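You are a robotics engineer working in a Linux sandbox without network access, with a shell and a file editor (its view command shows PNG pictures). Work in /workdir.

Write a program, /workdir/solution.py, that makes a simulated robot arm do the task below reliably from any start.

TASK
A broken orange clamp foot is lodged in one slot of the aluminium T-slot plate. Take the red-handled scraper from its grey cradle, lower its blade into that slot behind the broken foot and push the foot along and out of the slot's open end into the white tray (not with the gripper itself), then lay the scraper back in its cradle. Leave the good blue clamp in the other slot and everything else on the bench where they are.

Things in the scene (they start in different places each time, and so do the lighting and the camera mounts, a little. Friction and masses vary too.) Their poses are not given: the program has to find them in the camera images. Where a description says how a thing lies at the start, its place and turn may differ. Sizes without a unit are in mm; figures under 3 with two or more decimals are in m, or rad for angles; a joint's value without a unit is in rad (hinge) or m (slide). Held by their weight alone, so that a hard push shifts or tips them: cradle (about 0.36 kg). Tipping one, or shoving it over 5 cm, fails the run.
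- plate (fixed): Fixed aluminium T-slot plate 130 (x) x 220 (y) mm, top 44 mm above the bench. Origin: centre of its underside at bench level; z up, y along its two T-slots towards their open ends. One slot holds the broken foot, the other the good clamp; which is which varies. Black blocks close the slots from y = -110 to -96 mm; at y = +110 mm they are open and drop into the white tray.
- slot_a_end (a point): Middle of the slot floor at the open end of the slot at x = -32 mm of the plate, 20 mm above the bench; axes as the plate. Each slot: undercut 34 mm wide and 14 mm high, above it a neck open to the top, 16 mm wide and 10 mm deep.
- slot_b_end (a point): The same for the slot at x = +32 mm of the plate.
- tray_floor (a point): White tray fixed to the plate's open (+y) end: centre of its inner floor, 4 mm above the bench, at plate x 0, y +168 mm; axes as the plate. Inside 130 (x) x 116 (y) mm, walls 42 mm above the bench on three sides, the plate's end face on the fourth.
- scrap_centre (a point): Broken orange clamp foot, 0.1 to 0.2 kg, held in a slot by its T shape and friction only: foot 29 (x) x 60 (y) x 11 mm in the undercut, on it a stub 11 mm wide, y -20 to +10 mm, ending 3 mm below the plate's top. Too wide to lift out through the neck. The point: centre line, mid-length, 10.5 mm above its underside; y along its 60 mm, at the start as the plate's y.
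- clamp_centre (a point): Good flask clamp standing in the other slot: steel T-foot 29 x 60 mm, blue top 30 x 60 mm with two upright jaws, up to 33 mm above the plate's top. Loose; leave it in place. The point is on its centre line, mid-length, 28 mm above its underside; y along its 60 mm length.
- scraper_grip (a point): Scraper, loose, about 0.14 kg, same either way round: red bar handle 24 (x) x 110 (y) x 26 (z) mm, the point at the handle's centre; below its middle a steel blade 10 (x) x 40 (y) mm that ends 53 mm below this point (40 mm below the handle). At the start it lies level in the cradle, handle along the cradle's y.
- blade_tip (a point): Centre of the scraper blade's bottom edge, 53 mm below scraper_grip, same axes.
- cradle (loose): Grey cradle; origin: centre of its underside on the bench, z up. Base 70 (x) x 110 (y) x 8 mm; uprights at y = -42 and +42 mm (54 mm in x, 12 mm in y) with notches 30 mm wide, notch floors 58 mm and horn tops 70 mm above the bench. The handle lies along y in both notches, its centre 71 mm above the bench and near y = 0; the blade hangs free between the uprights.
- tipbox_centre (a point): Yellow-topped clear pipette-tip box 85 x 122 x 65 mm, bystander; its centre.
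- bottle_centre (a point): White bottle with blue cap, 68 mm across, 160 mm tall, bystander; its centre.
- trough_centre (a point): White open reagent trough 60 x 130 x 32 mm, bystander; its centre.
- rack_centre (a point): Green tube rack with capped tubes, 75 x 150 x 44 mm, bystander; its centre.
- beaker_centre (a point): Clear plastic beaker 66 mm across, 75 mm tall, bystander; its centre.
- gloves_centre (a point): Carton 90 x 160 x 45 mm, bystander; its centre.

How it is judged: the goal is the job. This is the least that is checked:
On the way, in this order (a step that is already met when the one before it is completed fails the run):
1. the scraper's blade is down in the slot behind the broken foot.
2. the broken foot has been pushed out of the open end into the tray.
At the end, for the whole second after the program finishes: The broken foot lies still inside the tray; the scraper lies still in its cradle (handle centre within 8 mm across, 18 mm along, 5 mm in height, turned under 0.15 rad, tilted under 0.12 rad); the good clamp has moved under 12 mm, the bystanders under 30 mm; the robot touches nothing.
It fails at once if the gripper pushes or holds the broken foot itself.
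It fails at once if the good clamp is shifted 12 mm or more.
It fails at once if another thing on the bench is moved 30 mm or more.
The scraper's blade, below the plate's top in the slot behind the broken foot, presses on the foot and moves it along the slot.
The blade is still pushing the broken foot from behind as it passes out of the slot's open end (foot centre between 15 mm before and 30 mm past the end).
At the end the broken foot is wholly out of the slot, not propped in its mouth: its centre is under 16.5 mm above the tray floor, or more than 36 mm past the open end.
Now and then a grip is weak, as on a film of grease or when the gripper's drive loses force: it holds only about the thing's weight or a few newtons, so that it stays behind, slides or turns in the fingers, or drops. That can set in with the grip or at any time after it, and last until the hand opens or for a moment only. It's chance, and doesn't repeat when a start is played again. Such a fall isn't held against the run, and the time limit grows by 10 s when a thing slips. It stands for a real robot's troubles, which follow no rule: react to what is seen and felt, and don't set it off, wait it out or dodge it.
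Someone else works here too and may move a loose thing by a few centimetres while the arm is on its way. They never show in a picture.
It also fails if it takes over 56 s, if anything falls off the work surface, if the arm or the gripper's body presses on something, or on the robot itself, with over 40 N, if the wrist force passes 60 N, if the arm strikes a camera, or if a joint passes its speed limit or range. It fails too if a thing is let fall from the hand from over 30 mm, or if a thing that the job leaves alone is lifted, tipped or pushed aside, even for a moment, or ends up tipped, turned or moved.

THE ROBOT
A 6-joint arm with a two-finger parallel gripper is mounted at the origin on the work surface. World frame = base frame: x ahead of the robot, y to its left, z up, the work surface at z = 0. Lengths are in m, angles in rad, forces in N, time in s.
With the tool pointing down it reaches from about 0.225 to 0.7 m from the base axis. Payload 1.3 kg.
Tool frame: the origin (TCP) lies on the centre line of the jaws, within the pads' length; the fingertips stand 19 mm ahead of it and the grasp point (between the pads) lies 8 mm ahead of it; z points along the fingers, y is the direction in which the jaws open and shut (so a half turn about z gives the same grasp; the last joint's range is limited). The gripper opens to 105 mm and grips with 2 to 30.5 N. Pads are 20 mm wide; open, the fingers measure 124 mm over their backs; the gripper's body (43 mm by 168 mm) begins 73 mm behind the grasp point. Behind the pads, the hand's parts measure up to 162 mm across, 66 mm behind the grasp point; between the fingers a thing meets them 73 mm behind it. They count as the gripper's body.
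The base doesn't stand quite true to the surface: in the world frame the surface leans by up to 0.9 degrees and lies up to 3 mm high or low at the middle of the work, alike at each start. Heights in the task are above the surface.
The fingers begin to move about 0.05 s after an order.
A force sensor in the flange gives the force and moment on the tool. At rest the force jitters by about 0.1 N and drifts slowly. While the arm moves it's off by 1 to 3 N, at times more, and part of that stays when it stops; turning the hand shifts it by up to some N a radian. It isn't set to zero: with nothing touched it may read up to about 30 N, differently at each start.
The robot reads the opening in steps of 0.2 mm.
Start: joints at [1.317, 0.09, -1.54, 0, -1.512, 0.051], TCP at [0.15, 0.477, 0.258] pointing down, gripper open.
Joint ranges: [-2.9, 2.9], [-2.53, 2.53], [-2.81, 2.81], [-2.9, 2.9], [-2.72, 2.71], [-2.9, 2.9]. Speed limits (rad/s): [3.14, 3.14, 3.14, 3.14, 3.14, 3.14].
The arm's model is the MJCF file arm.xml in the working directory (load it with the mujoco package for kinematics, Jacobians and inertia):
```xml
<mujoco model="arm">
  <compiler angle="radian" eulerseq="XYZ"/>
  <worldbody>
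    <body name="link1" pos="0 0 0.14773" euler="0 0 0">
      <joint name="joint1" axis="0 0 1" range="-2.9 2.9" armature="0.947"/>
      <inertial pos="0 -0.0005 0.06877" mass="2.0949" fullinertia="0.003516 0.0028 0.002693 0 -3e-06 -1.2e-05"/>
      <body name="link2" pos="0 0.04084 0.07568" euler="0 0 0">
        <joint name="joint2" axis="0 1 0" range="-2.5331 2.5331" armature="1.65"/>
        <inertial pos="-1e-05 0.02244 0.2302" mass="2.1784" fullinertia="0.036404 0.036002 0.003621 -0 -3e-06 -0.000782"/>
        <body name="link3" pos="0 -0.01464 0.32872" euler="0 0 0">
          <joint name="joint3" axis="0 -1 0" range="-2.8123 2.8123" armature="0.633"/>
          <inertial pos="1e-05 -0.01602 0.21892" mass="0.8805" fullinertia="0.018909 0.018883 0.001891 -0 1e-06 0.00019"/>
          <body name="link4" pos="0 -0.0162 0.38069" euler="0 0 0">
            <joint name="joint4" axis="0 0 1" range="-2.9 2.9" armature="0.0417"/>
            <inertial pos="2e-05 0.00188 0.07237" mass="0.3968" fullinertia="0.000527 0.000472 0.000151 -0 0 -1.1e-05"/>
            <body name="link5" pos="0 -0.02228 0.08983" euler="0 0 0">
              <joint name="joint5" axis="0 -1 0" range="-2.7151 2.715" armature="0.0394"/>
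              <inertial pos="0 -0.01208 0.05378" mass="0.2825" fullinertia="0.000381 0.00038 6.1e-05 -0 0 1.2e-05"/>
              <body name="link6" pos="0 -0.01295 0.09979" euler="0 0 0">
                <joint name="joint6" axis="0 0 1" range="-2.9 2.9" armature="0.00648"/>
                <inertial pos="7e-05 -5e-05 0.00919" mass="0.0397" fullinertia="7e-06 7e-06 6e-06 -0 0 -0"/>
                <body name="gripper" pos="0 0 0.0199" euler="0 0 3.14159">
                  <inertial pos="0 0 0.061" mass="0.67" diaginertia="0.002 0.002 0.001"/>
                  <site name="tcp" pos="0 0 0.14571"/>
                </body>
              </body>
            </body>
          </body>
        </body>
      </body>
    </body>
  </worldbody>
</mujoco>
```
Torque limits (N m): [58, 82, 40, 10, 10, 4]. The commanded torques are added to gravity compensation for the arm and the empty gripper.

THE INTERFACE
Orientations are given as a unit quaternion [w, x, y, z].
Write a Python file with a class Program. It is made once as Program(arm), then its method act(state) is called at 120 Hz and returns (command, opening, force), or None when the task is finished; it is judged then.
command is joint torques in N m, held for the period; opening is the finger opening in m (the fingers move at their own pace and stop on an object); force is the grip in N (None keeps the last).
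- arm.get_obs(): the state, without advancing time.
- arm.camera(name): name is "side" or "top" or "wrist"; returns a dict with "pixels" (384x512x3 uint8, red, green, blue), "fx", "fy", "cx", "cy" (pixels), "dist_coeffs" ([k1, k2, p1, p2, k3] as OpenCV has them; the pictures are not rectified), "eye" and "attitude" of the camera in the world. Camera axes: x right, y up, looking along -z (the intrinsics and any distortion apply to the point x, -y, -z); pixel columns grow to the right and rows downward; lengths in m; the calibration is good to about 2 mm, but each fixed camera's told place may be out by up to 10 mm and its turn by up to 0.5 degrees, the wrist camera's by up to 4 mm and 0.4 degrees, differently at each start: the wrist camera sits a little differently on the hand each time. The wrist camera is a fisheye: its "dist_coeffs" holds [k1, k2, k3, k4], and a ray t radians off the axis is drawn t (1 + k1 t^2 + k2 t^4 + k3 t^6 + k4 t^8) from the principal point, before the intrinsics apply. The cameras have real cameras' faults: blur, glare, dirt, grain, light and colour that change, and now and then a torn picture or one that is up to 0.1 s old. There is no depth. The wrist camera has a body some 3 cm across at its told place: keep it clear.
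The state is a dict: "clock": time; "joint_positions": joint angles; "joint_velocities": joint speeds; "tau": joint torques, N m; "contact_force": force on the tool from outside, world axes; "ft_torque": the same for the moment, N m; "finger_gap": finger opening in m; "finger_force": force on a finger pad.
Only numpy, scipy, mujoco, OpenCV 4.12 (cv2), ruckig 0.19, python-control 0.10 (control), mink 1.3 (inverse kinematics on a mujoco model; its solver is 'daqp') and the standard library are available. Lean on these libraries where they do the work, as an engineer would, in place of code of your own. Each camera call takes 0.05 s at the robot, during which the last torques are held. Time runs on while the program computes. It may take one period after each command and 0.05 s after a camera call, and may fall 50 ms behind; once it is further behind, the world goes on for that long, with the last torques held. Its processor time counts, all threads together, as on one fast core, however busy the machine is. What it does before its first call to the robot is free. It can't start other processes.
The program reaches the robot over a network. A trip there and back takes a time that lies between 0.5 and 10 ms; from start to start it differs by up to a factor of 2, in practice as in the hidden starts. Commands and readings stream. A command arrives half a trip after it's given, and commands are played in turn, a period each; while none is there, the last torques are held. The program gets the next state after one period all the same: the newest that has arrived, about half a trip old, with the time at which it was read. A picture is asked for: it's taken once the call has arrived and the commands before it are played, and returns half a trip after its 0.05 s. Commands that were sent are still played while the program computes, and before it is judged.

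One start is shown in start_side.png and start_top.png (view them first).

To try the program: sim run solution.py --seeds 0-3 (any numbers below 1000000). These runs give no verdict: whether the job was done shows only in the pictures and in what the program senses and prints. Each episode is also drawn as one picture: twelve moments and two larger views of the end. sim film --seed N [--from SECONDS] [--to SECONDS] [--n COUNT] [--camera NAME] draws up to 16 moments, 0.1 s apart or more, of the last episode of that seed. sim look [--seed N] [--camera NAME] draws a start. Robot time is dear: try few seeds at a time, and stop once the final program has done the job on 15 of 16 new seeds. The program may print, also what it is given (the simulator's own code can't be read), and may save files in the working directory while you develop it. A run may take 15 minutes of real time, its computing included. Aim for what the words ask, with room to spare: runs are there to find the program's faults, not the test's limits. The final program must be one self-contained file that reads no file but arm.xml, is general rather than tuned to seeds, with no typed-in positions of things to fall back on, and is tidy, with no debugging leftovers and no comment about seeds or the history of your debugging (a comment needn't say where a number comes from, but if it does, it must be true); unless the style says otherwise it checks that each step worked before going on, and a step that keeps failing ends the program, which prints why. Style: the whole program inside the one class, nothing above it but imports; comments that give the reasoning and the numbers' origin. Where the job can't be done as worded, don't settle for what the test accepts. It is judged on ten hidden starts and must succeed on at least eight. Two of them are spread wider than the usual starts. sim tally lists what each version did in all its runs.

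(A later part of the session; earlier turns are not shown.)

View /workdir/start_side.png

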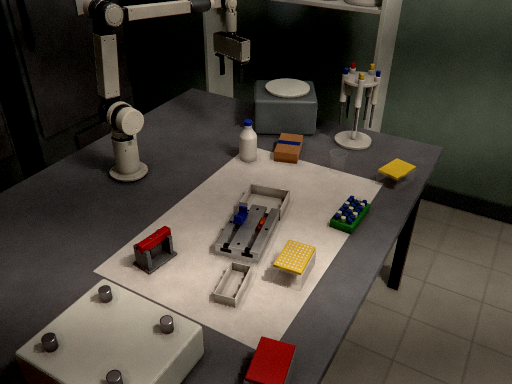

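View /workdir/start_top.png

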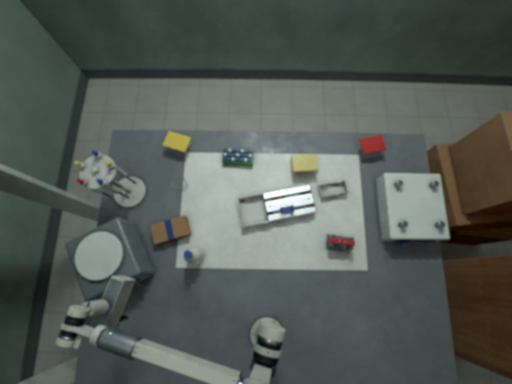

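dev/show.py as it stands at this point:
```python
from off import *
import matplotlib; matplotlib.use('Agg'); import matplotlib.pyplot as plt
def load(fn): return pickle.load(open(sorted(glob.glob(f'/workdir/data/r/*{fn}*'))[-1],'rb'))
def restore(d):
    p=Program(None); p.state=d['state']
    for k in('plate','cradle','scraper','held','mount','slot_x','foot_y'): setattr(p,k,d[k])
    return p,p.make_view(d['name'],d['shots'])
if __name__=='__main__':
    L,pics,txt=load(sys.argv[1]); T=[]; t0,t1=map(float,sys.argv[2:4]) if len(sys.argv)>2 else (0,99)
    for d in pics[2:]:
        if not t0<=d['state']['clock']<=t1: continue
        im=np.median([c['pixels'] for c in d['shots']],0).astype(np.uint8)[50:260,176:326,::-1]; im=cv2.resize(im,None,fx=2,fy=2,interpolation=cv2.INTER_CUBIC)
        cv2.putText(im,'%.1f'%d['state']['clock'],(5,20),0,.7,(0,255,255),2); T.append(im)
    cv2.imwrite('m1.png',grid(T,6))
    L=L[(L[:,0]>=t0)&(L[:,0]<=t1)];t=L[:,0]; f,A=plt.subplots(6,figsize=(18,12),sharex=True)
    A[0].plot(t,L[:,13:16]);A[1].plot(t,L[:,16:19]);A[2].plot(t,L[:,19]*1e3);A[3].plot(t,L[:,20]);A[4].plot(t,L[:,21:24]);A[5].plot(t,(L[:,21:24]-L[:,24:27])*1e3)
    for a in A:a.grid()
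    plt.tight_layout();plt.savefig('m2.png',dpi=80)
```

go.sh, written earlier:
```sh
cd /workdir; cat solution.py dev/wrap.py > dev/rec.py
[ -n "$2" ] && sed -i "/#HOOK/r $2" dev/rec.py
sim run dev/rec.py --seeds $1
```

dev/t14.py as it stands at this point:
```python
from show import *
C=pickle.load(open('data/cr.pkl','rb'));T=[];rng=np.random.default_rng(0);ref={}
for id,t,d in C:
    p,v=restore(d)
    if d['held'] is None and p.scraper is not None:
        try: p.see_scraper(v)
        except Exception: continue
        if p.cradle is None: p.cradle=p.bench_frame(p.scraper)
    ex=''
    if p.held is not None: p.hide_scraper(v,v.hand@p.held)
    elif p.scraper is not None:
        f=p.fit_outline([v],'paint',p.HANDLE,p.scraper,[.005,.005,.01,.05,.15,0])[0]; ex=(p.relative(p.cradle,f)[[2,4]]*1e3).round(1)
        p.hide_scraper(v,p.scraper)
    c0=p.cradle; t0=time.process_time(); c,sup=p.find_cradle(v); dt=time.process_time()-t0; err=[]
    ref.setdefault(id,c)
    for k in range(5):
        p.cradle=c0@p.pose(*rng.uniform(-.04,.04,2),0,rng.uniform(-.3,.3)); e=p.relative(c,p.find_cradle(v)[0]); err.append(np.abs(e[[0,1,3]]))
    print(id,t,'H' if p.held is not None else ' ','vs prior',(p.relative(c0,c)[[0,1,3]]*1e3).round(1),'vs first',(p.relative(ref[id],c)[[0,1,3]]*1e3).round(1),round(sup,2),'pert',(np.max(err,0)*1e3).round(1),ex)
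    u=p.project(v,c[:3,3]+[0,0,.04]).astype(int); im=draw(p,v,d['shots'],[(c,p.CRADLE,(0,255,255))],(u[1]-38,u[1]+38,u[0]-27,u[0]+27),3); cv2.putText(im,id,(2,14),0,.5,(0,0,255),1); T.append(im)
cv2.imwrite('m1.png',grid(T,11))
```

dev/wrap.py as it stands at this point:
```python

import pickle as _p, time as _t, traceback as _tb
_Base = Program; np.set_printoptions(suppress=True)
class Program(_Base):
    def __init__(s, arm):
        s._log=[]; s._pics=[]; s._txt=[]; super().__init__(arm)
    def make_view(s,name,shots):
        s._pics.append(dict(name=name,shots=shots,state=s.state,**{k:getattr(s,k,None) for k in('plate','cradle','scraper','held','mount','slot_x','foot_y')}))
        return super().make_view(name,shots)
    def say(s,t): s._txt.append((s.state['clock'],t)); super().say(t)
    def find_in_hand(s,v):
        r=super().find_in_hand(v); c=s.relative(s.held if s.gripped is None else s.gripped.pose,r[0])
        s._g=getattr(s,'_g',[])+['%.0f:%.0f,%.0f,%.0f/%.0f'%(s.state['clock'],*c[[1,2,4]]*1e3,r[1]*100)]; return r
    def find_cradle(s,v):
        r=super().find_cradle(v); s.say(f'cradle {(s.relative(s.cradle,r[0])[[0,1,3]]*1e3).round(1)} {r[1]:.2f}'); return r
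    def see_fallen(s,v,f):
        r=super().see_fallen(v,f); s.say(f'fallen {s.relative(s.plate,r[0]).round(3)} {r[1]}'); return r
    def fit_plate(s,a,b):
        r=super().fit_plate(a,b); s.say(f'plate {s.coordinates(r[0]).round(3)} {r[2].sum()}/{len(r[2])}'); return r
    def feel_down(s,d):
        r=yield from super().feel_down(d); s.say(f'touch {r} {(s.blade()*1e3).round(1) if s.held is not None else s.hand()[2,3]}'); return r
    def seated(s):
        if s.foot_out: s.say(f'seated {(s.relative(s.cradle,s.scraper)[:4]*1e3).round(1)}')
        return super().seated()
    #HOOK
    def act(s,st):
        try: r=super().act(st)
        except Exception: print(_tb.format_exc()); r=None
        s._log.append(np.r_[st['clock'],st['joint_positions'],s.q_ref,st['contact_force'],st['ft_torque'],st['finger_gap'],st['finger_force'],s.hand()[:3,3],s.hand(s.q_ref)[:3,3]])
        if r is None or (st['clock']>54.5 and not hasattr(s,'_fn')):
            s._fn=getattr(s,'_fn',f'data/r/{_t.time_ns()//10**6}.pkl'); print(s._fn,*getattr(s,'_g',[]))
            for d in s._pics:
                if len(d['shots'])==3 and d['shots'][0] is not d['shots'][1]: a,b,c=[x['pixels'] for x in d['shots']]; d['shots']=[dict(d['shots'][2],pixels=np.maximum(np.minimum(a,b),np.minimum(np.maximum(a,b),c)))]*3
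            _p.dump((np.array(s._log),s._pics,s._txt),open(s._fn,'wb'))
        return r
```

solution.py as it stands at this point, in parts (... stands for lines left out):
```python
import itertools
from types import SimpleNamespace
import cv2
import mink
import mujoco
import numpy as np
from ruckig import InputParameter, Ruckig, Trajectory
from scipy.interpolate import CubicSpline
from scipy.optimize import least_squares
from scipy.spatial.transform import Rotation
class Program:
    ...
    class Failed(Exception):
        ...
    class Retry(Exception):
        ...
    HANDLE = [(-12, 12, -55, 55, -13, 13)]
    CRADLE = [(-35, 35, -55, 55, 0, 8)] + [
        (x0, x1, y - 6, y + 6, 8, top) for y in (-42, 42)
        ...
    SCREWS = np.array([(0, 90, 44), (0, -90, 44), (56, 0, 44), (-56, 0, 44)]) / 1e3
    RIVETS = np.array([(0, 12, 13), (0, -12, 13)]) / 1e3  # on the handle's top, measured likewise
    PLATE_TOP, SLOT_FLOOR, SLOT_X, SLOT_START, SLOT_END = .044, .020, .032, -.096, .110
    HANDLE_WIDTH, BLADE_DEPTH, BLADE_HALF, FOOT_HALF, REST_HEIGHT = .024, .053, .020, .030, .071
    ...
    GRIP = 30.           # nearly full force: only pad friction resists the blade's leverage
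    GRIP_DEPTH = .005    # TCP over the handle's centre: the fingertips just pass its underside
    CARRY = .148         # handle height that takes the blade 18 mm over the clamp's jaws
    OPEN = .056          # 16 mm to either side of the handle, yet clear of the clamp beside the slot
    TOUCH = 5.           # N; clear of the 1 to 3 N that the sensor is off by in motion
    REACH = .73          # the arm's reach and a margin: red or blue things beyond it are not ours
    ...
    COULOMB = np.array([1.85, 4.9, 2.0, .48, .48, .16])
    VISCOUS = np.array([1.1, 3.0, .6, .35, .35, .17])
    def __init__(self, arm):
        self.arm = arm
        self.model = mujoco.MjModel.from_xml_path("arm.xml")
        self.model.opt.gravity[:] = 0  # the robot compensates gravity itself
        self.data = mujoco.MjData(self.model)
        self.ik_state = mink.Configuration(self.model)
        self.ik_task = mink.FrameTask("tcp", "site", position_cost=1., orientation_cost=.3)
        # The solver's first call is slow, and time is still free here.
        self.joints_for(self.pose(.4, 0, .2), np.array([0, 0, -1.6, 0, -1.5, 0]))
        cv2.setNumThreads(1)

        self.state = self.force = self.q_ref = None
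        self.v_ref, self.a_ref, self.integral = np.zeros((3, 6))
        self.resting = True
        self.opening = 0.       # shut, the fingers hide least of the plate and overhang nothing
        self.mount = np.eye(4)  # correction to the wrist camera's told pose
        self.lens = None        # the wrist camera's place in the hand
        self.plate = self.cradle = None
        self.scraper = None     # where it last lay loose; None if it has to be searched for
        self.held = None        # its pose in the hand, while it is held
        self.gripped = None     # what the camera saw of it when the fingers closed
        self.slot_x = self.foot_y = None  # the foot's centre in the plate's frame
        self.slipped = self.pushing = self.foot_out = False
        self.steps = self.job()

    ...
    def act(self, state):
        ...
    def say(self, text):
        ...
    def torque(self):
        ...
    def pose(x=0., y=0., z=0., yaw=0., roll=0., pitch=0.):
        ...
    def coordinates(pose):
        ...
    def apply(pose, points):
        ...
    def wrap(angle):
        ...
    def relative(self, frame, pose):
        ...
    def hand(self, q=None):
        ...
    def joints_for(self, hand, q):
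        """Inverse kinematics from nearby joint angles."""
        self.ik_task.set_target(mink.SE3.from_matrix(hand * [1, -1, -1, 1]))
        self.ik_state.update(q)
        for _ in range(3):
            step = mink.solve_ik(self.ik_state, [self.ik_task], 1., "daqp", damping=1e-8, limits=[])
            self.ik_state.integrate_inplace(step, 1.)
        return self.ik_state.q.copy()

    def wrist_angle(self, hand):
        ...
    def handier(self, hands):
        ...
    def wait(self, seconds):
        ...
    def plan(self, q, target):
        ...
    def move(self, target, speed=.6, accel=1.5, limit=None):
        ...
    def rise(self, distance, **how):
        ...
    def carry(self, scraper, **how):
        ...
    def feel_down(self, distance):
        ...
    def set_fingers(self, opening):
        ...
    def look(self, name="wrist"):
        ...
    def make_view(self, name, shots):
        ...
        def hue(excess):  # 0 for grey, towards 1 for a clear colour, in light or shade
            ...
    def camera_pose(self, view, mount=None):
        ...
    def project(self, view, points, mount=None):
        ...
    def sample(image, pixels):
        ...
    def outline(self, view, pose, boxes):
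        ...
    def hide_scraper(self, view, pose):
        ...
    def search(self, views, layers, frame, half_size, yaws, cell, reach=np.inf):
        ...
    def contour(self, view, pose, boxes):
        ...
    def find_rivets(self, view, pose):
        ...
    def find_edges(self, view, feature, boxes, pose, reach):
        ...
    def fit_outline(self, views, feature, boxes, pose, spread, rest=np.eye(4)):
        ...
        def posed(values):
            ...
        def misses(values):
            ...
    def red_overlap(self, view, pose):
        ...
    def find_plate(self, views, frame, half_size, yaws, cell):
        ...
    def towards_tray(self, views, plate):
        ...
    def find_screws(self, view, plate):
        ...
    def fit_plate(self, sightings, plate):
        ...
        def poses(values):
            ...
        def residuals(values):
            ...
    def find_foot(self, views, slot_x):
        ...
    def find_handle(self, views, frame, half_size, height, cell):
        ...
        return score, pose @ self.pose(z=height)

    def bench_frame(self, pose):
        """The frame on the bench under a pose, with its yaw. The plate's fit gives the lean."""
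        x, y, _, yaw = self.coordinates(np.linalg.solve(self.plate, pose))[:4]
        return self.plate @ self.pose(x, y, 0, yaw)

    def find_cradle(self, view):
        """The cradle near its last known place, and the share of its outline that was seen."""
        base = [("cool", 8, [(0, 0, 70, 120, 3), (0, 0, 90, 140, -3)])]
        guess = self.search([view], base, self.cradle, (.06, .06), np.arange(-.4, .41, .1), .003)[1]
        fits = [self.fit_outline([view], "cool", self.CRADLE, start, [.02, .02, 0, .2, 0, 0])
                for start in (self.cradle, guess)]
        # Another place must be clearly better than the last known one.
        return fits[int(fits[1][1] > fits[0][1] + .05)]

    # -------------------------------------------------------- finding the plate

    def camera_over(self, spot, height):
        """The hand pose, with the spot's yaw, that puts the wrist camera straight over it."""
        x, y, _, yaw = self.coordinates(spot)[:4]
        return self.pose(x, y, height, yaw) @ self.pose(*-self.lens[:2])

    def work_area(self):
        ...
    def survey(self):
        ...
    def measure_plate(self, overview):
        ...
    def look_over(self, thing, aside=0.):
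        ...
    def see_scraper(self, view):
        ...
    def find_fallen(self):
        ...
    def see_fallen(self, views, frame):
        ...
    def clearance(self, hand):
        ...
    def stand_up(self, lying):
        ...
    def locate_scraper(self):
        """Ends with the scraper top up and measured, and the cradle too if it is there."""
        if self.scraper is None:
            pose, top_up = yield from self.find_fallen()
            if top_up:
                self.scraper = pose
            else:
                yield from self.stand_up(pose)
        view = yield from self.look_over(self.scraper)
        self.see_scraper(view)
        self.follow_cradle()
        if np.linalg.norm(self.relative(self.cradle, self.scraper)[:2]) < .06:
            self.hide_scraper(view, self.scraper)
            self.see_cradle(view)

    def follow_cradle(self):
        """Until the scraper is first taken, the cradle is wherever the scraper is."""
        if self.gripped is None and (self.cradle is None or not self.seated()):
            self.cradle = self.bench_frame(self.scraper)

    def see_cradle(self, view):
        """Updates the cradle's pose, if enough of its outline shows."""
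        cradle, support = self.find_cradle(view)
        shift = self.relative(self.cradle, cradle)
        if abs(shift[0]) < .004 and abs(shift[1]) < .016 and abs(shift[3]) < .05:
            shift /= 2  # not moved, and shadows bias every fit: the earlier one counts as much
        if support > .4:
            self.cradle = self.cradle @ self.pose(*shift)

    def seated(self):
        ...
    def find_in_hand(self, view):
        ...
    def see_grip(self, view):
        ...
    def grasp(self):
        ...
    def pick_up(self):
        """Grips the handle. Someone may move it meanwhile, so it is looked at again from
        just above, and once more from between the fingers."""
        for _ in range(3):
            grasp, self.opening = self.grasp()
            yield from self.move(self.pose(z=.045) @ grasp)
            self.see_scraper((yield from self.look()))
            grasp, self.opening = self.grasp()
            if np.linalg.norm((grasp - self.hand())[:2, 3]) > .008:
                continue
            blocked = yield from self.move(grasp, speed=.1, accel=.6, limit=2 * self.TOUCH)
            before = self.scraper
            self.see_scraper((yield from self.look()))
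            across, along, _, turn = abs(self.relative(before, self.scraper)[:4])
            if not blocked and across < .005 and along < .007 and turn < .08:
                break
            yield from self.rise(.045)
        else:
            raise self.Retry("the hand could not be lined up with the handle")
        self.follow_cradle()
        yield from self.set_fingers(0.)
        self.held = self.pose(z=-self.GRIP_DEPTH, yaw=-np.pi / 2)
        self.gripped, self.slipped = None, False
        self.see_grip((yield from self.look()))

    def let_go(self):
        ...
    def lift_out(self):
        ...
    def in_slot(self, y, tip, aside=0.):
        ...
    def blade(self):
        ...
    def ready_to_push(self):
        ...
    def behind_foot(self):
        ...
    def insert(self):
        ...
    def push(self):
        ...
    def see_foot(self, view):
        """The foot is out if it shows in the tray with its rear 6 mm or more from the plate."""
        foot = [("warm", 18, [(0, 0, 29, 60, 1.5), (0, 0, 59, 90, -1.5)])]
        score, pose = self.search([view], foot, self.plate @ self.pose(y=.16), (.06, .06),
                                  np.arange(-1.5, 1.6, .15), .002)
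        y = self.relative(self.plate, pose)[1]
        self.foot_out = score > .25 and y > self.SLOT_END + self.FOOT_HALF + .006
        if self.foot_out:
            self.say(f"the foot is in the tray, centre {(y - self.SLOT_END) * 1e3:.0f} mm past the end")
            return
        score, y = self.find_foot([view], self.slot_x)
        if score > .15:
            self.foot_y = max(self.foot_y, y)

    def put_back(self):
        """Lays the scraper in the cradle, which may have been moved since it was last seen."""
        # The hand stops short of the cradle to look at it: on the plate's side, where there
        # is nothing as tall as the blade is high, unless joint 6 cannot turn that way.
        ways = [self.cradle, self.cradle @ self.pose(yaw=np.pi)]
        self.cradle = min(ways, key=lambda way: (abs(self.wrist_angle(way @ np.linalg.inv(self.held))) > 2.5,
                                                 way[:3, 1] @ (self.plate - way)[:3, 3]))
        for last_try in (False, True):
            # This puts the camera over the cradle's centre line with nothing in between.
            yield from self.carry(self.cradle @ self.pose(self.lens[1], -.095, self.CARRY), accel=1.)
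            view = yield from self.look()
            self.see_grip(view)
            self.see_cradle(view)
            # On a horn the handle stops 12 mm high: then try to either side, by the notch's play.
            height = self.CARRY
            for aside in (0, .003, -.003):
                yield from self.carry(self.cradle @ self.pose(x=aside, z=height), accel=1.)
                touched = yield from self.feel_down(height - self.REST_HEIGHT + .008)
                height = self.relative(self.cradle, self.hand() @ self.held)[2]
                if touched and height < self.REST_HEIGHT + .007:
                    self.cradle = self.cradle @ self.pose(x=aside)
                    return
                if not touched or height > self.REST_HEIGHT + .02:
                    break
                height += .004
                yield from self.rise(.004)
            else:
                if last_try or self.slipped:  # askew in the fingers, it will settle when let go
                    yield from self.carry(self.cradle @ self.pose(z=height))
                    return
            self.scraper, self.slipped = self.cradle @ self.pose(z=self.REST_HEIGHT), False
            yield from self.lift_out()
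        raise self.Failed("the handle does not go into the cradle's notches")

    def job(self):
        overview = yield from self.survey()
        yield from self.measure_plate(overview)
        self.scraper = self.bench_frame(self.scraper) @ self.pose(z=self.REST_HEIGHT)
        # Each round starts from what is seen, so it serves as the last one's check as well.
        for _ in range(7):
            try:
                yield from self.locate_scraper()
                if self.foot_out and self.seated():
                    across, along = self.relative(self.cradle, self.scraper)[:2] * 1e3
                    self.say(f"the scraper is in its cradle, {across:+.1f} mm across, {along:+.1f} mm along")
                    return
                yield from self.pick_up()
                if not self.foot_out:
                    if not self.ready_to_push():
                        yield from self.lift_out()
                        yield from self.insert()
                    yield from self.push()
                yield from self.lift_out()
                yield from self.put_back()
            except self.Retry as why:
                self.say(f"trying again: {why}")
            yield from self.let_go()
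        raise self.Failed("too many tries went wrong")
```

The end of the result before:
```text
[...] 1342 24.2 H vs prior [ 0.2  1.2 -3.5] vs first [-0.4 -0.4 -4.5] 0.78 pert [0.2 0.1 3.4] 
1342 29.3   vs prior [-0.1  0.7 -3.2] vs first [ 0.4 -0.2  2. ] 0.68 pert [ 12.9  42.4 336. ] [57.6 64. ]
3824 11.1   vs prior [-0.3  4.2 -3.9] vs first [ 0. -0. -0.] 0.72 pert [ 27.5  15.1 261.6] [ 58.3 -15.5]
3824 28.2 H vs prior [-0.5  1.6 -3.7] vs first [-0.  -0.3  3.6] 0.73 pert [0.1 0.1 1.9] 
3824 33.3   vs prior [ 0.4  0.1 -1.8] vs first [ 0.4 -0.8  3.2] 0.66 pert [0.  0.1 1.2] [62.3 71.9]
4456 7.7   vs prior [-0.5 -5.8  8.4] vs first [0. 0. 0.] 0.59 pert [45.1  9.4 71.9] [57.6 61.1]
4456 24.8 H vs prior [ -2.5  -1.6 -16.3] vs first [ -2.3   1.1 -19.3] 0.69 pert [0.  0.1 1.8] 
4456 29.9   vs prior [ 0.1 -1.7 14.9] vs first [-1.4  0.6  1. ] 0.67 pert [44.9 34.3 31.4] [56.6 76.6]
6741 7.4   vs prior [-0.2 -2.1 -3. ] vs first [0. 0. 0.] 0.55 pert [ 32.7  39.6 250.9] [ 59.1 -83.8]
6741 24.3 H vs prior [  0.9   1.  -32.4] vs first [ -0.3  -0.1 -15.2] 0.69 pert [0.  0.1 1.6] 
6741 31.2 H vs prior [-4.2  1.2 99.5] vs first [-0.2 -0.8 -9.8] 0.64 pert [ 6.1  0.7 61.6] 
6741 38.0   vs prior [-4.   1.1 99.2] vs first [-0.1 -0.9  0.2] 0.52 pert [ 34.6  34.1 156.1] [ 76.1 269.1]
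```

```bash
cd /workdir; python - <<'E'
s=open('solution.py').read()
a=s.index("    def find_cradle(self, view):"); b=s.index("    # -------------------------------------------------------- finding the plate")
s=s[:a]+'''    def find_cradle(self, view, *hints):
        """The cradle near its last known place, and the share of its outline that was seen."""
        # Its tint places it; its darkness helps the search where glare has paled the tint.
        base = [(feature, 8, [(0, 0, 70, 120, weight), (0, 0, 90, 140, -weight)])
                for feature, weight in (("cool", 3), ("shade", 1))]
        guess = self.search([view], base, self.cradle, (.06, .06), np.arange(-.4, .41, .1), .003)[1]
        fits = [self.fit_outline([view], "cool", self.CRADLE, start, [.02, .02, 0, .2, 0, 0])
                for start in (self.cradle, guess, *hints)]
        # Another place must be clearly better than the last known one.
        return max(fits, key=lambda fit: fit[1] + .05 * (fit is fits[0]))

'''+s[b:]
def R(a,b):
    global s
    assert s.count(a)==1,a
    s=s.replace(a,b)
R("""            self.hide_scraper(view, self.scraper)
            self.see_cradle(view)""","""            # The handle hides too much of the cradle for a search, but points to it.
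            self.hide_scraper(view, self.scraper)
            self.see_cradle(view, self.bench_frame(self.scraper))""")
R('def see_cradle(self, view):','def see_cradle(self, view, *hints):')
R('cradle, support = self.find_cradle(view)','cradle, support = self.find_cradle(view, *hints)')
R("# not moved, and shadows bias every fit: the earlier one counts as much","# not moved: the earlier fit, from another viewpoint, counts as much")
R("self.slipped = self.pushing = self.foot_out = False","self.slipped = self.pushing = self.foot_out = False\n        self.perched = False    # whether it was last felt to stop above the notches' floors")
a=s.index("            # On a horn the handle stops"); b=s.index("    def job(self):")
s=s[:a]+'''            # On a horn the handle stops 12 mm high: then try aside and turned, by the notches' play.
            height = self.CARRY
            for aside, turn in ((0, 0), (.003, 0), (-.003, 0), (0, .06), (0, -.06)):
                cradle = self.cradle @ self.pose(x=aside, yaw=turn)
                yield from self.carry(cradle @ self.pose(z=height), accel=1.)
                touched = yield from self.feel_down(height - self.REST_HEIGHT + .008)
                height = self.relative(cradle, self.hand() @ self.held)[2]
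                self.perched = not touched or height > self.REST_HEIGHT + .007
                if not self.perched:
                    self.cradle = cradle
                    return
                if not touched or height > self.REST_HEIGHT + .02:
                    break
                if self.slipped:  # askew in the fingers, it has to be let go and taken anew
                    raise self.Retry("the scraper slipped on its way back")
                height += .004
                yield from self.rise(.004)
            self.say("the handle missed the cradle's notches")
            self.scraper, self.slipped = self.cradle @ self.pose(z=self.REST_HEIGHT), False
            yield from self.lift_out()
        raise self.Failed("the handle does not go into the cradle's notches")

'''+s[b:]
R("        for last_try in (False, True):\n","        for _ in range(3):\n")
R('''                if self.foot_out and self.seated():
                    across, along = self.relative(self.cradle, self.scraper)[:2] * 1e3
                    self.say(f"the scraper is in its cradle, {across:+.1f} mm across, {along:+.1f} mm along")
                    return
''','''                if self.foot_out:
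                    done = self.seated() and not self.perched
                    across, along, _, turn = self.relative(self.cradle, self.scraper)[:4]
                    self.say(f"the scraper {'is in its cradle' if done else 'has to be laid again'}: "
                             f"{across * 1e3:+.1f} mm across, {along * 1e3:+.1f} mm along, turned {turn:+.2f} rad")
                    if done:
                        return
''')
open('solution.py','w').write(s)
s=open('dev/t14.py').read()
s=s.replace("    ex=''\n","    ex=''; H=[]\n").replace("        p.hide_scraper(v,p.scraper)\n","        p.hide_scraper(v,p.scraper); H=[p.bench_frame(p.scraper)]\n").replace("p.find_cradle(v)","p.find_cradle(v,*H)").replace("range(5)","range(8)").replace(",ex)",")")
open('dev/t14.py','w').write(s)
s=open('dev/wrap.py').read()
s=s.replace("def find_cradle(s,v):","def find_cradle(s,v,*h):").replace("super().find_cradle(v)","super().find_cradle(v,*h)")
open('dev/wrap.py','w').write(s)
E
python dev/t14.py; sed -n '/def put_back/,$p' solution.py
```

```text
2507 30.7 H vs prior [0.8 3.2 4.2] vs first [-0.  0.  0.] 0.73 pert [0.  0.  1.2]
3342 27.5 H vs prior [-0.7 -4.1 -5.1] vs first [-0.  0. -0.] 0.69 pert [0.4 0.3 8.8]
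9067 24.3 H vs prior [ 0.9 -3.7 13.2] vs first [0. 0. 0.] 0.7 pert [0.  0.1 3.9]
5894 26.0 H vs prior [ 1.4 -6.4 19. ] vs first [-0.  0. -0.] 0.65 pert [ 0.4  1.4 15.7]
5894 30.7 H vs prior [-1.3  1.4 12.1] vs first [ -0.2   0.6 -17.1] 0.72 pert [0.1 0.1 4.7]
5894 35.4 H vs prior [-1.3 -0.2 21.2] vs first [ -0.    0.5 -35.2] 0.73 pert [ 0.3  0.5 13.1]
7523 18.4   vs prior [ 1.1  4.4 -1.4] vs first [-0. -0. -0.] 0.89 pert [0.  0.1 1.2]
3856 29.0 H vs prior [ 0.8  3.6 29.2] vs first [0. 0. 0.] 0.63 pert [ 0.9  0.2 23. ]
3856 35.2   vs prior [ -1.8   0.3 -18.8] vs first [ -1.1   0.1 -16.7] 0.73 pert [0.1 0.2 3.2]
2174 17.8   vs prior [-1.8 -7.9 -7.4] vs first [0. 0. 0.] 0.92 pert [0.1 0.1 2.7]
2174 29.4   vs prior [ 0.6 -0.4 -0.5] vs first [ 0.7 -0.3  3.5] 0.96 pert [0.  0.1 1.1]
6831 27.9   vs prior [ 0.  -3.5  9. ] vs first [-0. -0. -0.] 0.93 pert [0.1 1.5 5.8]
6831 39.5   vs prior [-0.2 -0.3  0.5] vs first [ 0.  -0.7 -0.1] 0.95 pert [0.  0.  0.6]
6831 50.9   vs prior [-0.2  0.  -4.7] vs first [-0.  -0.6  0.1] 0.94 pert [0.1 0.1 0.9]
4650 25.5 H vs prior [-0.3 -3.   3.3] vs first [0. 0. 0.] 0.73 pert [ 0.4  0.1 10.5]
4650 30.5   vs prior [-0.1  1.3  6.9] vs first [-0.5  1.   6.1] 0.63 pert [0.1 0.2 1.5]
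6065 24.9 H vs prior [0.9 1.5 2.1] vs first [ 0.  0. -0.] 0.48 pert [ 1.3 15.1 56.4]
6065 31.9   vs prior [-0.5  0.9  6. ] vs first [-2.4 -0.1  2.2] 0.55 pert [0.3 0.1 8.6]
6226 23.7 H vs prior [ 0.3 -6.4 20.1] vs first [-0.  0.  0.] 0.82 pert [ 0.3  0.5 12.1]
6226 28.7   vs prior [ 1.2 -3.9 -0.6] vs first [  0.9  -3.4 -15.2] 0.61 pert [0.  0.1 1.6]
6870 23.5 H vs prior [ 0.6 -1.6  5.1] vs first [-0. -0.  0.] 0.89 pert [0.  0.  0.8]
6870 28.6   vs prior [0.4 0.7 3.3] vs first [0.2 0.6 3.4] 0.75 pert [0.  0.  0.8]
9166 32.1 H vs prior [-0.7  3.4  9.1] vs first [-0. -0.  0.] 0.91 pert [0.1 0.9 3.3]
9166 37.1   vs prior [ 0.3 -1.6 -0.6] vs first [ 0.3 -0.1 -5.9] 0.74 pert [0.1 0.1 1.8]
4993 31.5 H vs prior [-1.8 -5.  -0.7] vs first [-0.  0. -0.] 0.86 pert [0.  0.  1.2]
4993 36.6   vs prior [-1.1  0.3 -3.2] vs first [-0.3  0.  -3.1] 0.69 pert [0.1 2.4 3.1]
6674 34.3 H vs prior [ 0.4  3.8 16.1] vs first [-0.  0.  0.] 0.69 pert [ 0.3  4.3 11.5]
6674 39.4   vs prior [ 0.2 -3.6  9.9] vs first [-0.2 -0.3 -1.7] 0.66 pert [0.1 0.3 1. ]
0970 36.6 H vs prior [0.  2.4 0.8] vs first [ 0. -0.  0.] 0.89 pert [0.  0.6 1.1]
0970 41.7   vs prior [ 0.2 10.8 -5.9] vs first [-0.2 -0.4 -6.6] 0.71 pert [0.  1.  4.9]
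7438 17.9   vs prior [1.5 7.9 2. ] vs first [-0.  0. -0.] 0.94 pert [0.1 0.3 6.3]
7438 48.5 H vs prior [-0.1 -0.3  5.9] vs first [-0.7  0.1  1.7] 0.88 pert [0.1 0.2 1.2]
7438 53.5   vs prior [-0.2 -0.1  3. ] vs first [-0.7 -0.1 -0.1] 0.71 pert [0.1 0.3 2.1]
5440 7.6   vs prior [-0.   4.7  0.1] vs first [0. 0. 0.] 0.73 pert [0.1 0.2 1. ]
5440 40.9 H vs prior [ -0.3  -9.2 -42.9] vs first [  0.3   6.7 -45.3] 0.67 pert [ 0.1 10.2  2.8]
5440 46.0   vs prior [ -0.1   1.2 -18.4] vs first [  0.1  -4.3 -43.8] 0.74 pert [0. 0. 1.]
7148 7.0   vs prior [0.8 1.9 1.9] vs first [-0. -0.  0.] 0.72 pert [0.1 1.2 3.4]
7148 24.2 H vs prior [-0.   1.   2.6] vs first [-0.5  0.   3.8] 0.83 pert [0.  0.  0.6]
7148 29.2   vs prior [0.5 0.4 1.4] vs first [-0.  -0.   6.1] 0.7 pert [0.  1.2 3. ]
7269 7.6   vs prior [-0.3 -5.1 -2.4] vs first [0. 0. 0.] 0.72 pert [0.  0.1 2.1]
7269 24.4 H vs prior [-0.1  1.9  7. ] vs first [0.3 0.1 7.5] 0.88 pert [0.3 0.5 7.2]
7269 29.4   vs prior [-0.1  0.7 -9.2] vs first [ 0.3  0.2 -7.2] 0.74 pert [0.  0.2 1.3]
0402 6.9   vs prior [-0.5  6.4  0.7] vs first [ 0. -0. -0.] 0.58 pert [ 0.   1.4 11.1]
0402 24.2 H vs prior [-0.4  2.9  7.9] vs first [-0.2 -0.2  3.5] 0.84 pert [0.  0.1 2.3]
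0402 29.3   vs prior [-0.   1.2 -2.5] vs first [-0.1 -0.2 -8.2] 0.72 pert [0.  0.1 0.6]
2220 8.5   vs prior [ 0.7 -1.   8. ] vs first [ 0.  0. -0.] 0.74 pert [0.1 0.4 0.5]
2220 25.7 H vs prior [-0.4 -1.7 -2.2] vs first [ 0.1  2.4 -7.2] 0.66 pert [ 0.3 15.9 15.9]
2220 30.9   vs prior [0.2 6.5 3.6] vs first [-0.1  0.2 -4.6] 0.73 pert [0.  0.  1.4]
9658 7.3   vs prior [-0.3 -1.5  4.5] vs first [ 0.  0. -0.] 0.64 pert [0.  0.  0.2]
9658 24.6 H vs prior [-0.5  1.5  8.1] vs first [ 0.7 -0.8  7.7] 0.87 pert [ 0.6  1.6 15.4]
9658 29.7   vs prior [-0.6  0.3 -1.7] vs first [ 0.9 -0.5  2.8] 0.72 pert [0.4 1.3 9.4]
1342 7.2   vs prior [ 0.4 -1.6  8.4] vs first [ 0. -0. -0.] 0.67 pert [0.  0.1 1.5]
1342 24.2 H vs prior [ 0.2  1.2 -3.5] vs first [-0.4 -0.4 -4.5] 0.78 pert [0.7 2.5 5.3]
1342 29.3   vs prior [-0.1  0.7 -3.2] vs first [ 0.4 -0.2  2. ] 0.68 pert [ 0.3  0.3 13.5]
3824 11.1   vs prior [-0.3  4.2 -3.9] vs first [ 0. -0. -0.] 0.72 pert [0.2 0.6 7. ]
3824 28.2 H vs prior [-0.5  1.6 -3.7] vs first [-0.  -0.3  3.6] 0.73 pert [0.1 0.1 1.5]
3824 33.3   vs prior [ 0.4  0.1 -1.8] vs first [ 0.4 -0.8  3.2] 0.66 pert [0.1 0.2 1.1]
4456 7.7   vs prior [-0.5 -5.8  8.4] vs first [0. 0. 0.] 0.59 pert [0.  0.1 1.6]
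4456 24.8 H vs prior [ -2.5  -1.6 -16.3] vs first [ -2.3   1.1 -19.3] 0.69 pert [0.3 0.1 2.2]
4456 29.9   vs prior [ 0.1 -1.7 14.9] vs first [-1.4  0.6  1. ] 0.67 pert [0.3 0.4 7.1]
6741 7.4   vs prior [-0.2 -2.1 -3. ] vs first [0. 0. 0.] 0.55 pert [0. 0. 0.]
6741 24.3 H vs prior [  0.9   1.  -32.4] vs first [ -0.3  -0.1 -15.2] 0.69 pert [ 2.6  0.3 23.8]
6741 31.2 H vs prior [-4.2  1.2 99.5] vs first [-0.2 -0.8 -9.8] 0.64 pert [0.1 0.1 3.7]
6741 38.0   vs prior [-4.   1.1 99.2] vs first [-0.1 -0.9  0.2] 0.52 pert [0.  0.1 1.8]
    def put_back(self):
        """Lays the scraper in the cradle, which may have been moved since it was last seen."""
        # The hand stops short of the cradle to look at it: on the plate's side, where there
        # is nothing as tall as the blade is high, unless joint 6 cannot turn that way.
        ways = [self.cradle, self.cradle @ self.pose(yaw=np.pi)]
        self.cradle = min(ways, key=lambda way: (abs(self.wrist_angle(way @ np.linalg.inv(self.held))) > 2.5,
                                                 way[:3, 1] @ (self.plate - way)[:3, 3]))
        for _ in range(3):
            # This puts the camera over the cradle's centre line with nothing in between.
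            yield from self.carry(self.cradle @ self.pose(self.lens[1], -.095, self.CARRY), accel=1.)
            view = yield from self.look()
            self.see_grip(view)
            self.see_cradle(view)
            # On a horn the handle stops 12 mm high: then try aside and turned, by the notches' play.
            height = self.CARRY
            for aside, turn in ((0, 0), (.003, 0), (-.003, 0), (0, .06), (0, -.06)):
                cradle = self.cradle @ self.pose(x=aside, yaw=turn)
                yield from self.carry(cradle @ self.pose(z=height), accel=1.)
                touched = yield from self.feel_down(height - self.REST_HEIGHT + .008)
                height = self.relative(cradle, self.hand() @ self.held)[2]
                self.perched = not touched or height > self.REST_HEIGHT + .007
                if not self.perched:
                    self.cradle = cradle
                    return
                if not touched or height > self.REST_HEIGHT + .02:
                    break
                if self.slipped:  # askew in the fingers, it has to be let go and taken anew
                    raise self.Retry("the scraper slipped on its way back")
                height += .004
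                yield from self.rise(.004)
            self.say("the handle missed the cradle's notches")
            self.scraper, self.slipped = self.cradle @ self.pose(z=self.REST_HEIGHT), False
            yield from self.lift_out()
        raise self.Failed("the handle does not go into the cradle's notches")

    def job(self):
        overview = yield from self.survey()
        yield from self.measure_plate(overview)
        self.scraper = self.bench_frame(self.scraper) @ self.pose(z=self.REST_HEIGHT)
        # Each round starts from what is seen, so it serves as the last one's check as well.
        for _ in range(7):
            try:
                yield from self.locate_scraper()
                if self.foot_out:
                    done = self.seated() and not self.perched
                    across, along, _, turn = self.relative(self.cradle, self.scraper)[:4]
                    self.say(f"the scraper {'is in its cradle' if done else 'has to be laid again'}: "
                             f"{across * 1e3:+.1f} mm across, {along * 1e3:+.1f} mm along, turned {turn:+.2f} rad")
                    if done:
                        return
                yield from self.pick_up()
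                if not self.foot_out:
                    if not self.ready_to_push():
                        yield from self.lift_out()
                        yield from self.insert()
                    yield from self.push()
                yield from self.lift_out()
                yield from self.put_back()
            except self.Retry as why:
                self.say(f"trying again: {why}")
            yield from self.let_go()
        raise self.Failed("too many tries went wrong")
```

```bash
cd /workdir; bash dev/go.sh 204
cat > dev/hook_moved.py <<'E'
    def put_back(s):
        if not hasattr(s,'_m'): s._m=1; s.cradle=s.cradle@s.pose(.028,-.025,0,.22)
        yield from super().put_back()
    def see_cradle(s,v,*h):
        super().see_cradle(v,*h)
        if getattr(s,'_m',0)==1: s._m=2; s.cradle=s.cradle@s.pose(yaw=.11)
E
bash dev/go.sh 208 dev/hook_moved.py
```

```text
seed 204: ran (30.92 s, 0.39 s of it while the program computed)
  peaks (forces smoothed over 0.04 s; joint_speed as a share of its limit): {'wrist_N': 4.1, 'joint_speed': 0.77}
  printed:
      5.8 s  plate [ 0.635 -0.078 -0.002 -0.133  0.007  0.002] 8/8
      5.8 s  the foot is at x -32, y +8 mm on the plate
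      7.3 s  cradle [ 0.  -2.2  1.4] 0.55
     15.0 s  touch True [-31.7 -54.3  20.8]
     21.5 s  the foot is in the tray, centre 46 mm past the end
     24.5 s  cradle [  0.5   1.6 -18.2] 0.67
     27.7 s  touch True [ -35.8 -353.1   18.3]
     29.5 s  cradle [-0.6  0.9 11.1] 0.54
     29.5 s  seated [ 0.6 -0.2 71.  -5.6]
     29.5 s  the scraper is in its cradle: +0.6 mm across, -0.2 mm along, turned -0.01 rad
    data/r/1799217745895.pkl 10:-2,-3,-13/96 11:-1,-1,-17/98 13:1,1,21/94 16:1,1,33/97 18:1,1,34/97 20:0,1,8/96 22:1,1,40/97 23:1,1,26/94 24:0,0,20/85
seed 204 drawn, picture: /workdir/pics/film_74_204.png
1 run
seed 208: ran (38.99 s, 0.4 s of it while the program computed)
  peaks (forces smoothed over 0.04 s; joint_speed as a share of its limit): {'wrist_N': 4.32, 'joint_speed': 0.77}
  printed:
      5.6 s  plate [ 0.667 -0.091 -0.001  0.02  -0.    -0.002] 8/8
      5.6 s  the foot is at x +32, y +5 mm on the plate
      6.9 s  cradle [ 0.5  6.7 15. ] 0.66
     14.5 s  touch True [ 32.  -57.2  21.7]
     14.5 s  trying again: the scraper slipped on its way into the slot
     25.6 s  the foot is in the tray, centre 44 mm past the end
     28.5 s  cradle [  20.1  -33.3 -206.2] 0.59
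     31.1 s  touch True [-172.  -115.7   31.8]
     32.2 s  touch True [-175.9 -116.2   27.9]
     33.0 s  touch True [-168.6 -114.    31.7]
     34.1 s  touch True [-172.2 -115.2   31.5]
     35.7 s  touch True [-171.8 -115.6   19.9]
     37.5 s  cradle [-1.5  0.2  6. ] 0.66
     37.5 s  seated [  1.   -0.5  71.  -17.9]
     37.5 s  the scraper is in its cradle: +1.0 mm across, -0.5 mm along, turned -0.02 rad
    data/r/1799217787737.pkl 9:-3,-16,284/86 11:-1,2,-9/78 12:9,14,-260/78 19:-1,-3,45/80 20:0,0,-70/84 22:0,1,-63/87 24:0,0,-72/85 26:1,1,-76/85 27:0,1,-87/86 29:0,1,-88/87
seed 208 drawn, picture: /workdir/pics/film_75_208.png
1 run
```

```bash
cd /workdir; cat > dev/t15.py <<'E'
from show import *
L,pics,txt=load(sys.argv[1]);T=[];t0,t1=map(float,sys.argv[2:4])
for d in pics:
    t=d['state']['clock']
    if d['held'] is None or not t0<t<t1: continue
    p,v=restore(d); nom=p.pose(z=-p.GRIP_DEPTH,yaw=-np.pi/2); p.held=nom
    f,o=p.find_in_hand(v); print(round(t,1),(p.relative(nom,f)[[1,2,4]]*1e3).round(),round(o,2),'nominal overlap',round(p.red_overlap(v,v.hand@nom),2),'rivets',len(p.find_rivets(v,v.hand@f)),len(p.find_rivets(v,v.hand@nom)),d['state']['finger_gap'],d['state']['finger_force'])
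    box=(150,260,205,285)
    T+=[draw(p,v,d['shots'],[(v.hand@f,p.HANDLE,(0,255,255)),(v.hand@nom,p.HANDLE,(0,255,0))],box,5)]
cv2.imwrite('m1.png',grid(T,5))
E
python dev/t15.py 787737 0 23
```

View /workdir/m1.png

```text
9.5 [ -4. -18. 317.] 0.85 nominal overlap 0.83 rivets 1 2 0.023762000000000002 29.97099369764328
10.6 [ -3. -11. 264.] 0.78 nominal overlap 0.76 rivets 2 2 0.023762000000000002 29.969388842582703
12.0 [1. 0. 8.] 0.78 nominal overlap 0.8 rivets 2 2 0.023762000000000002 29.970266819000244
18.8 [-1. -3. 38.] 0.8 nominal overlap 0.79 rivets 2 2 0.023762000000000002 29.926990270614624
20.2 [ -1.  -2. -24.] 0.84 nominal overlap 0.81 rivets 2 2 0.023762000000000002 30.000028610229492
22.1 [ -0.  -2. -18.] 0.87 nominal overlap 0.85 rivets 2 2 0.023762000000000002 30.000254809856415
```

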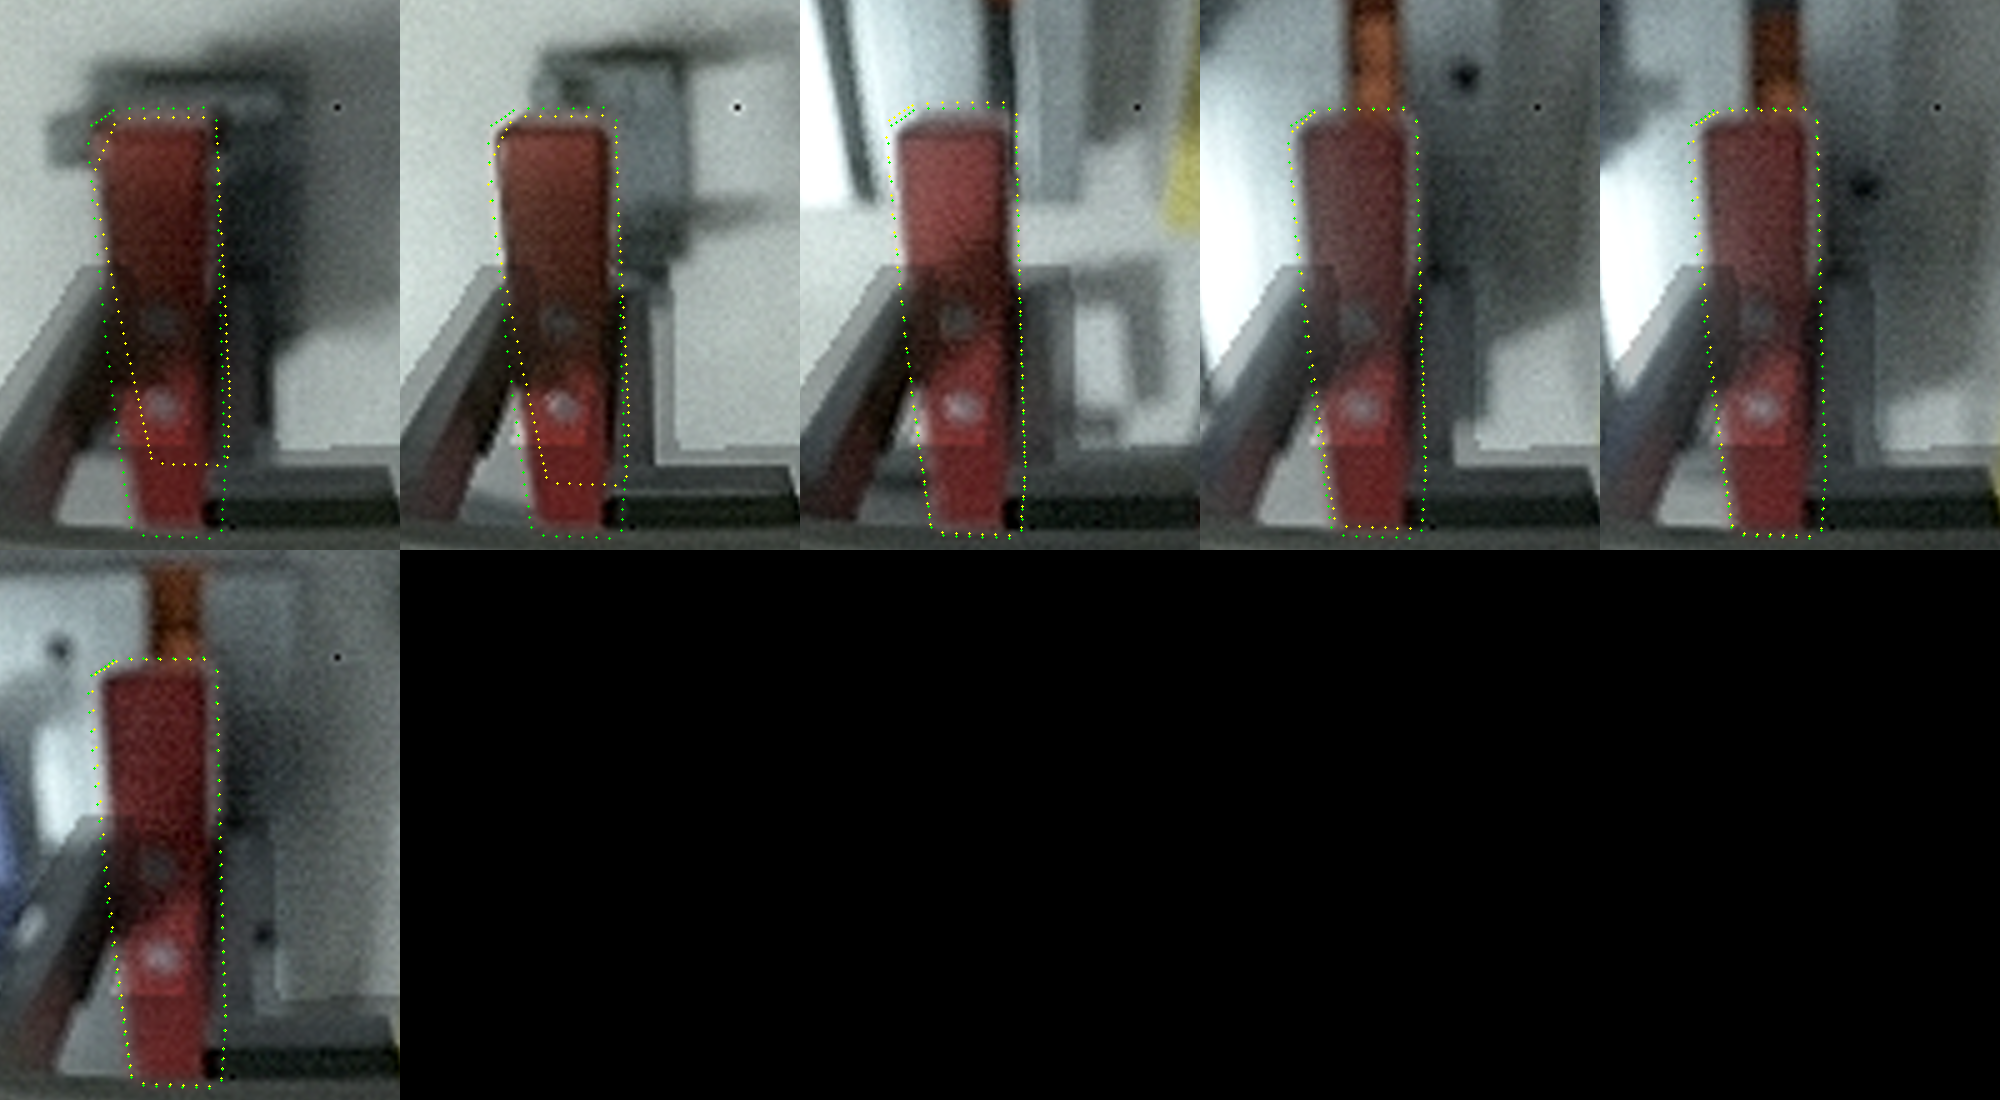

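```bash
cd /workdir; cat > dev/t16.py <<'E'
from show import *
for fn in sorted(glob.glob('data/r/*')):
    L,pics,txt=pickle.load(open(fn,'rb')); ref=None; last=None; out=[]
    for d in pics:
        if d['held'] is None: ref=None; continue
        p,v=restore(d)
        if abs(d['state']['finger_gap']-.024)>.0015: continue
        nom=p.pose(z=-p.GRIP_DEPTH,yaw=-np.pi/2); p.held=nom
        f,o=p.find_in_hand(v); first=ref is None
        c=p.relative(nom if first else ref,f); on=p.red_overlap(v,v.hand@nom); orr=on if first else p.red_overlap(v,v.hand@ref)
        moved=np.linalg.norm(c[:3])>(.009 if first else .006) or abs(c[4])>.17
        if moved: print(fn[-8:-4],round(d['state']['clock'],1),'F' if first else ' ',(c[[1,2,4]]*1e3).round(),'fit %.2f nom %.2f ref %.2f gain %.2f'%(o,on,orr,o-max(on,orr)))
        if first: ref=f
E
python dev/t16.py
```

```text
9166 11.0   [-1. -6.  7.] fit 0.82 nom 0.80 ref 0.80 gain 0.02
6674 20.1   [-21.  -3.  -5.] fit 0.45 nom 0.30 ref 0.30 gain 0.15
0970 17.7   [-23.  -3. -67.] fit 0.77 nom 0.57 ref 0.56 gain 0.20
0970 18.3   [-18.  -3. -22.] fit 0.79 nom 0.63 ref 0.61 gain 0.16
5440 16.8   [ 1.  7. 55.] fit 0.89 nom 0.89 ref 0.87 gain 0.00
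5440 17.5   [ 1.  8. 56.] fit 0.87 nom 0.88 ref 0.86 gain -0.01
7737 9.5 F [ -4. -18. 317.] fit 0.85 nom 0.83 ref 0.83 gain 0.01
7737 10.6   [  3.   6. -53.] fit 0.78 nom 0.76 ref 0.77 gain 0.01
7737 12.0   [  10.   16. -309.] fit 0.78 nom 0.80 ref 0.83 gain -0.05
```

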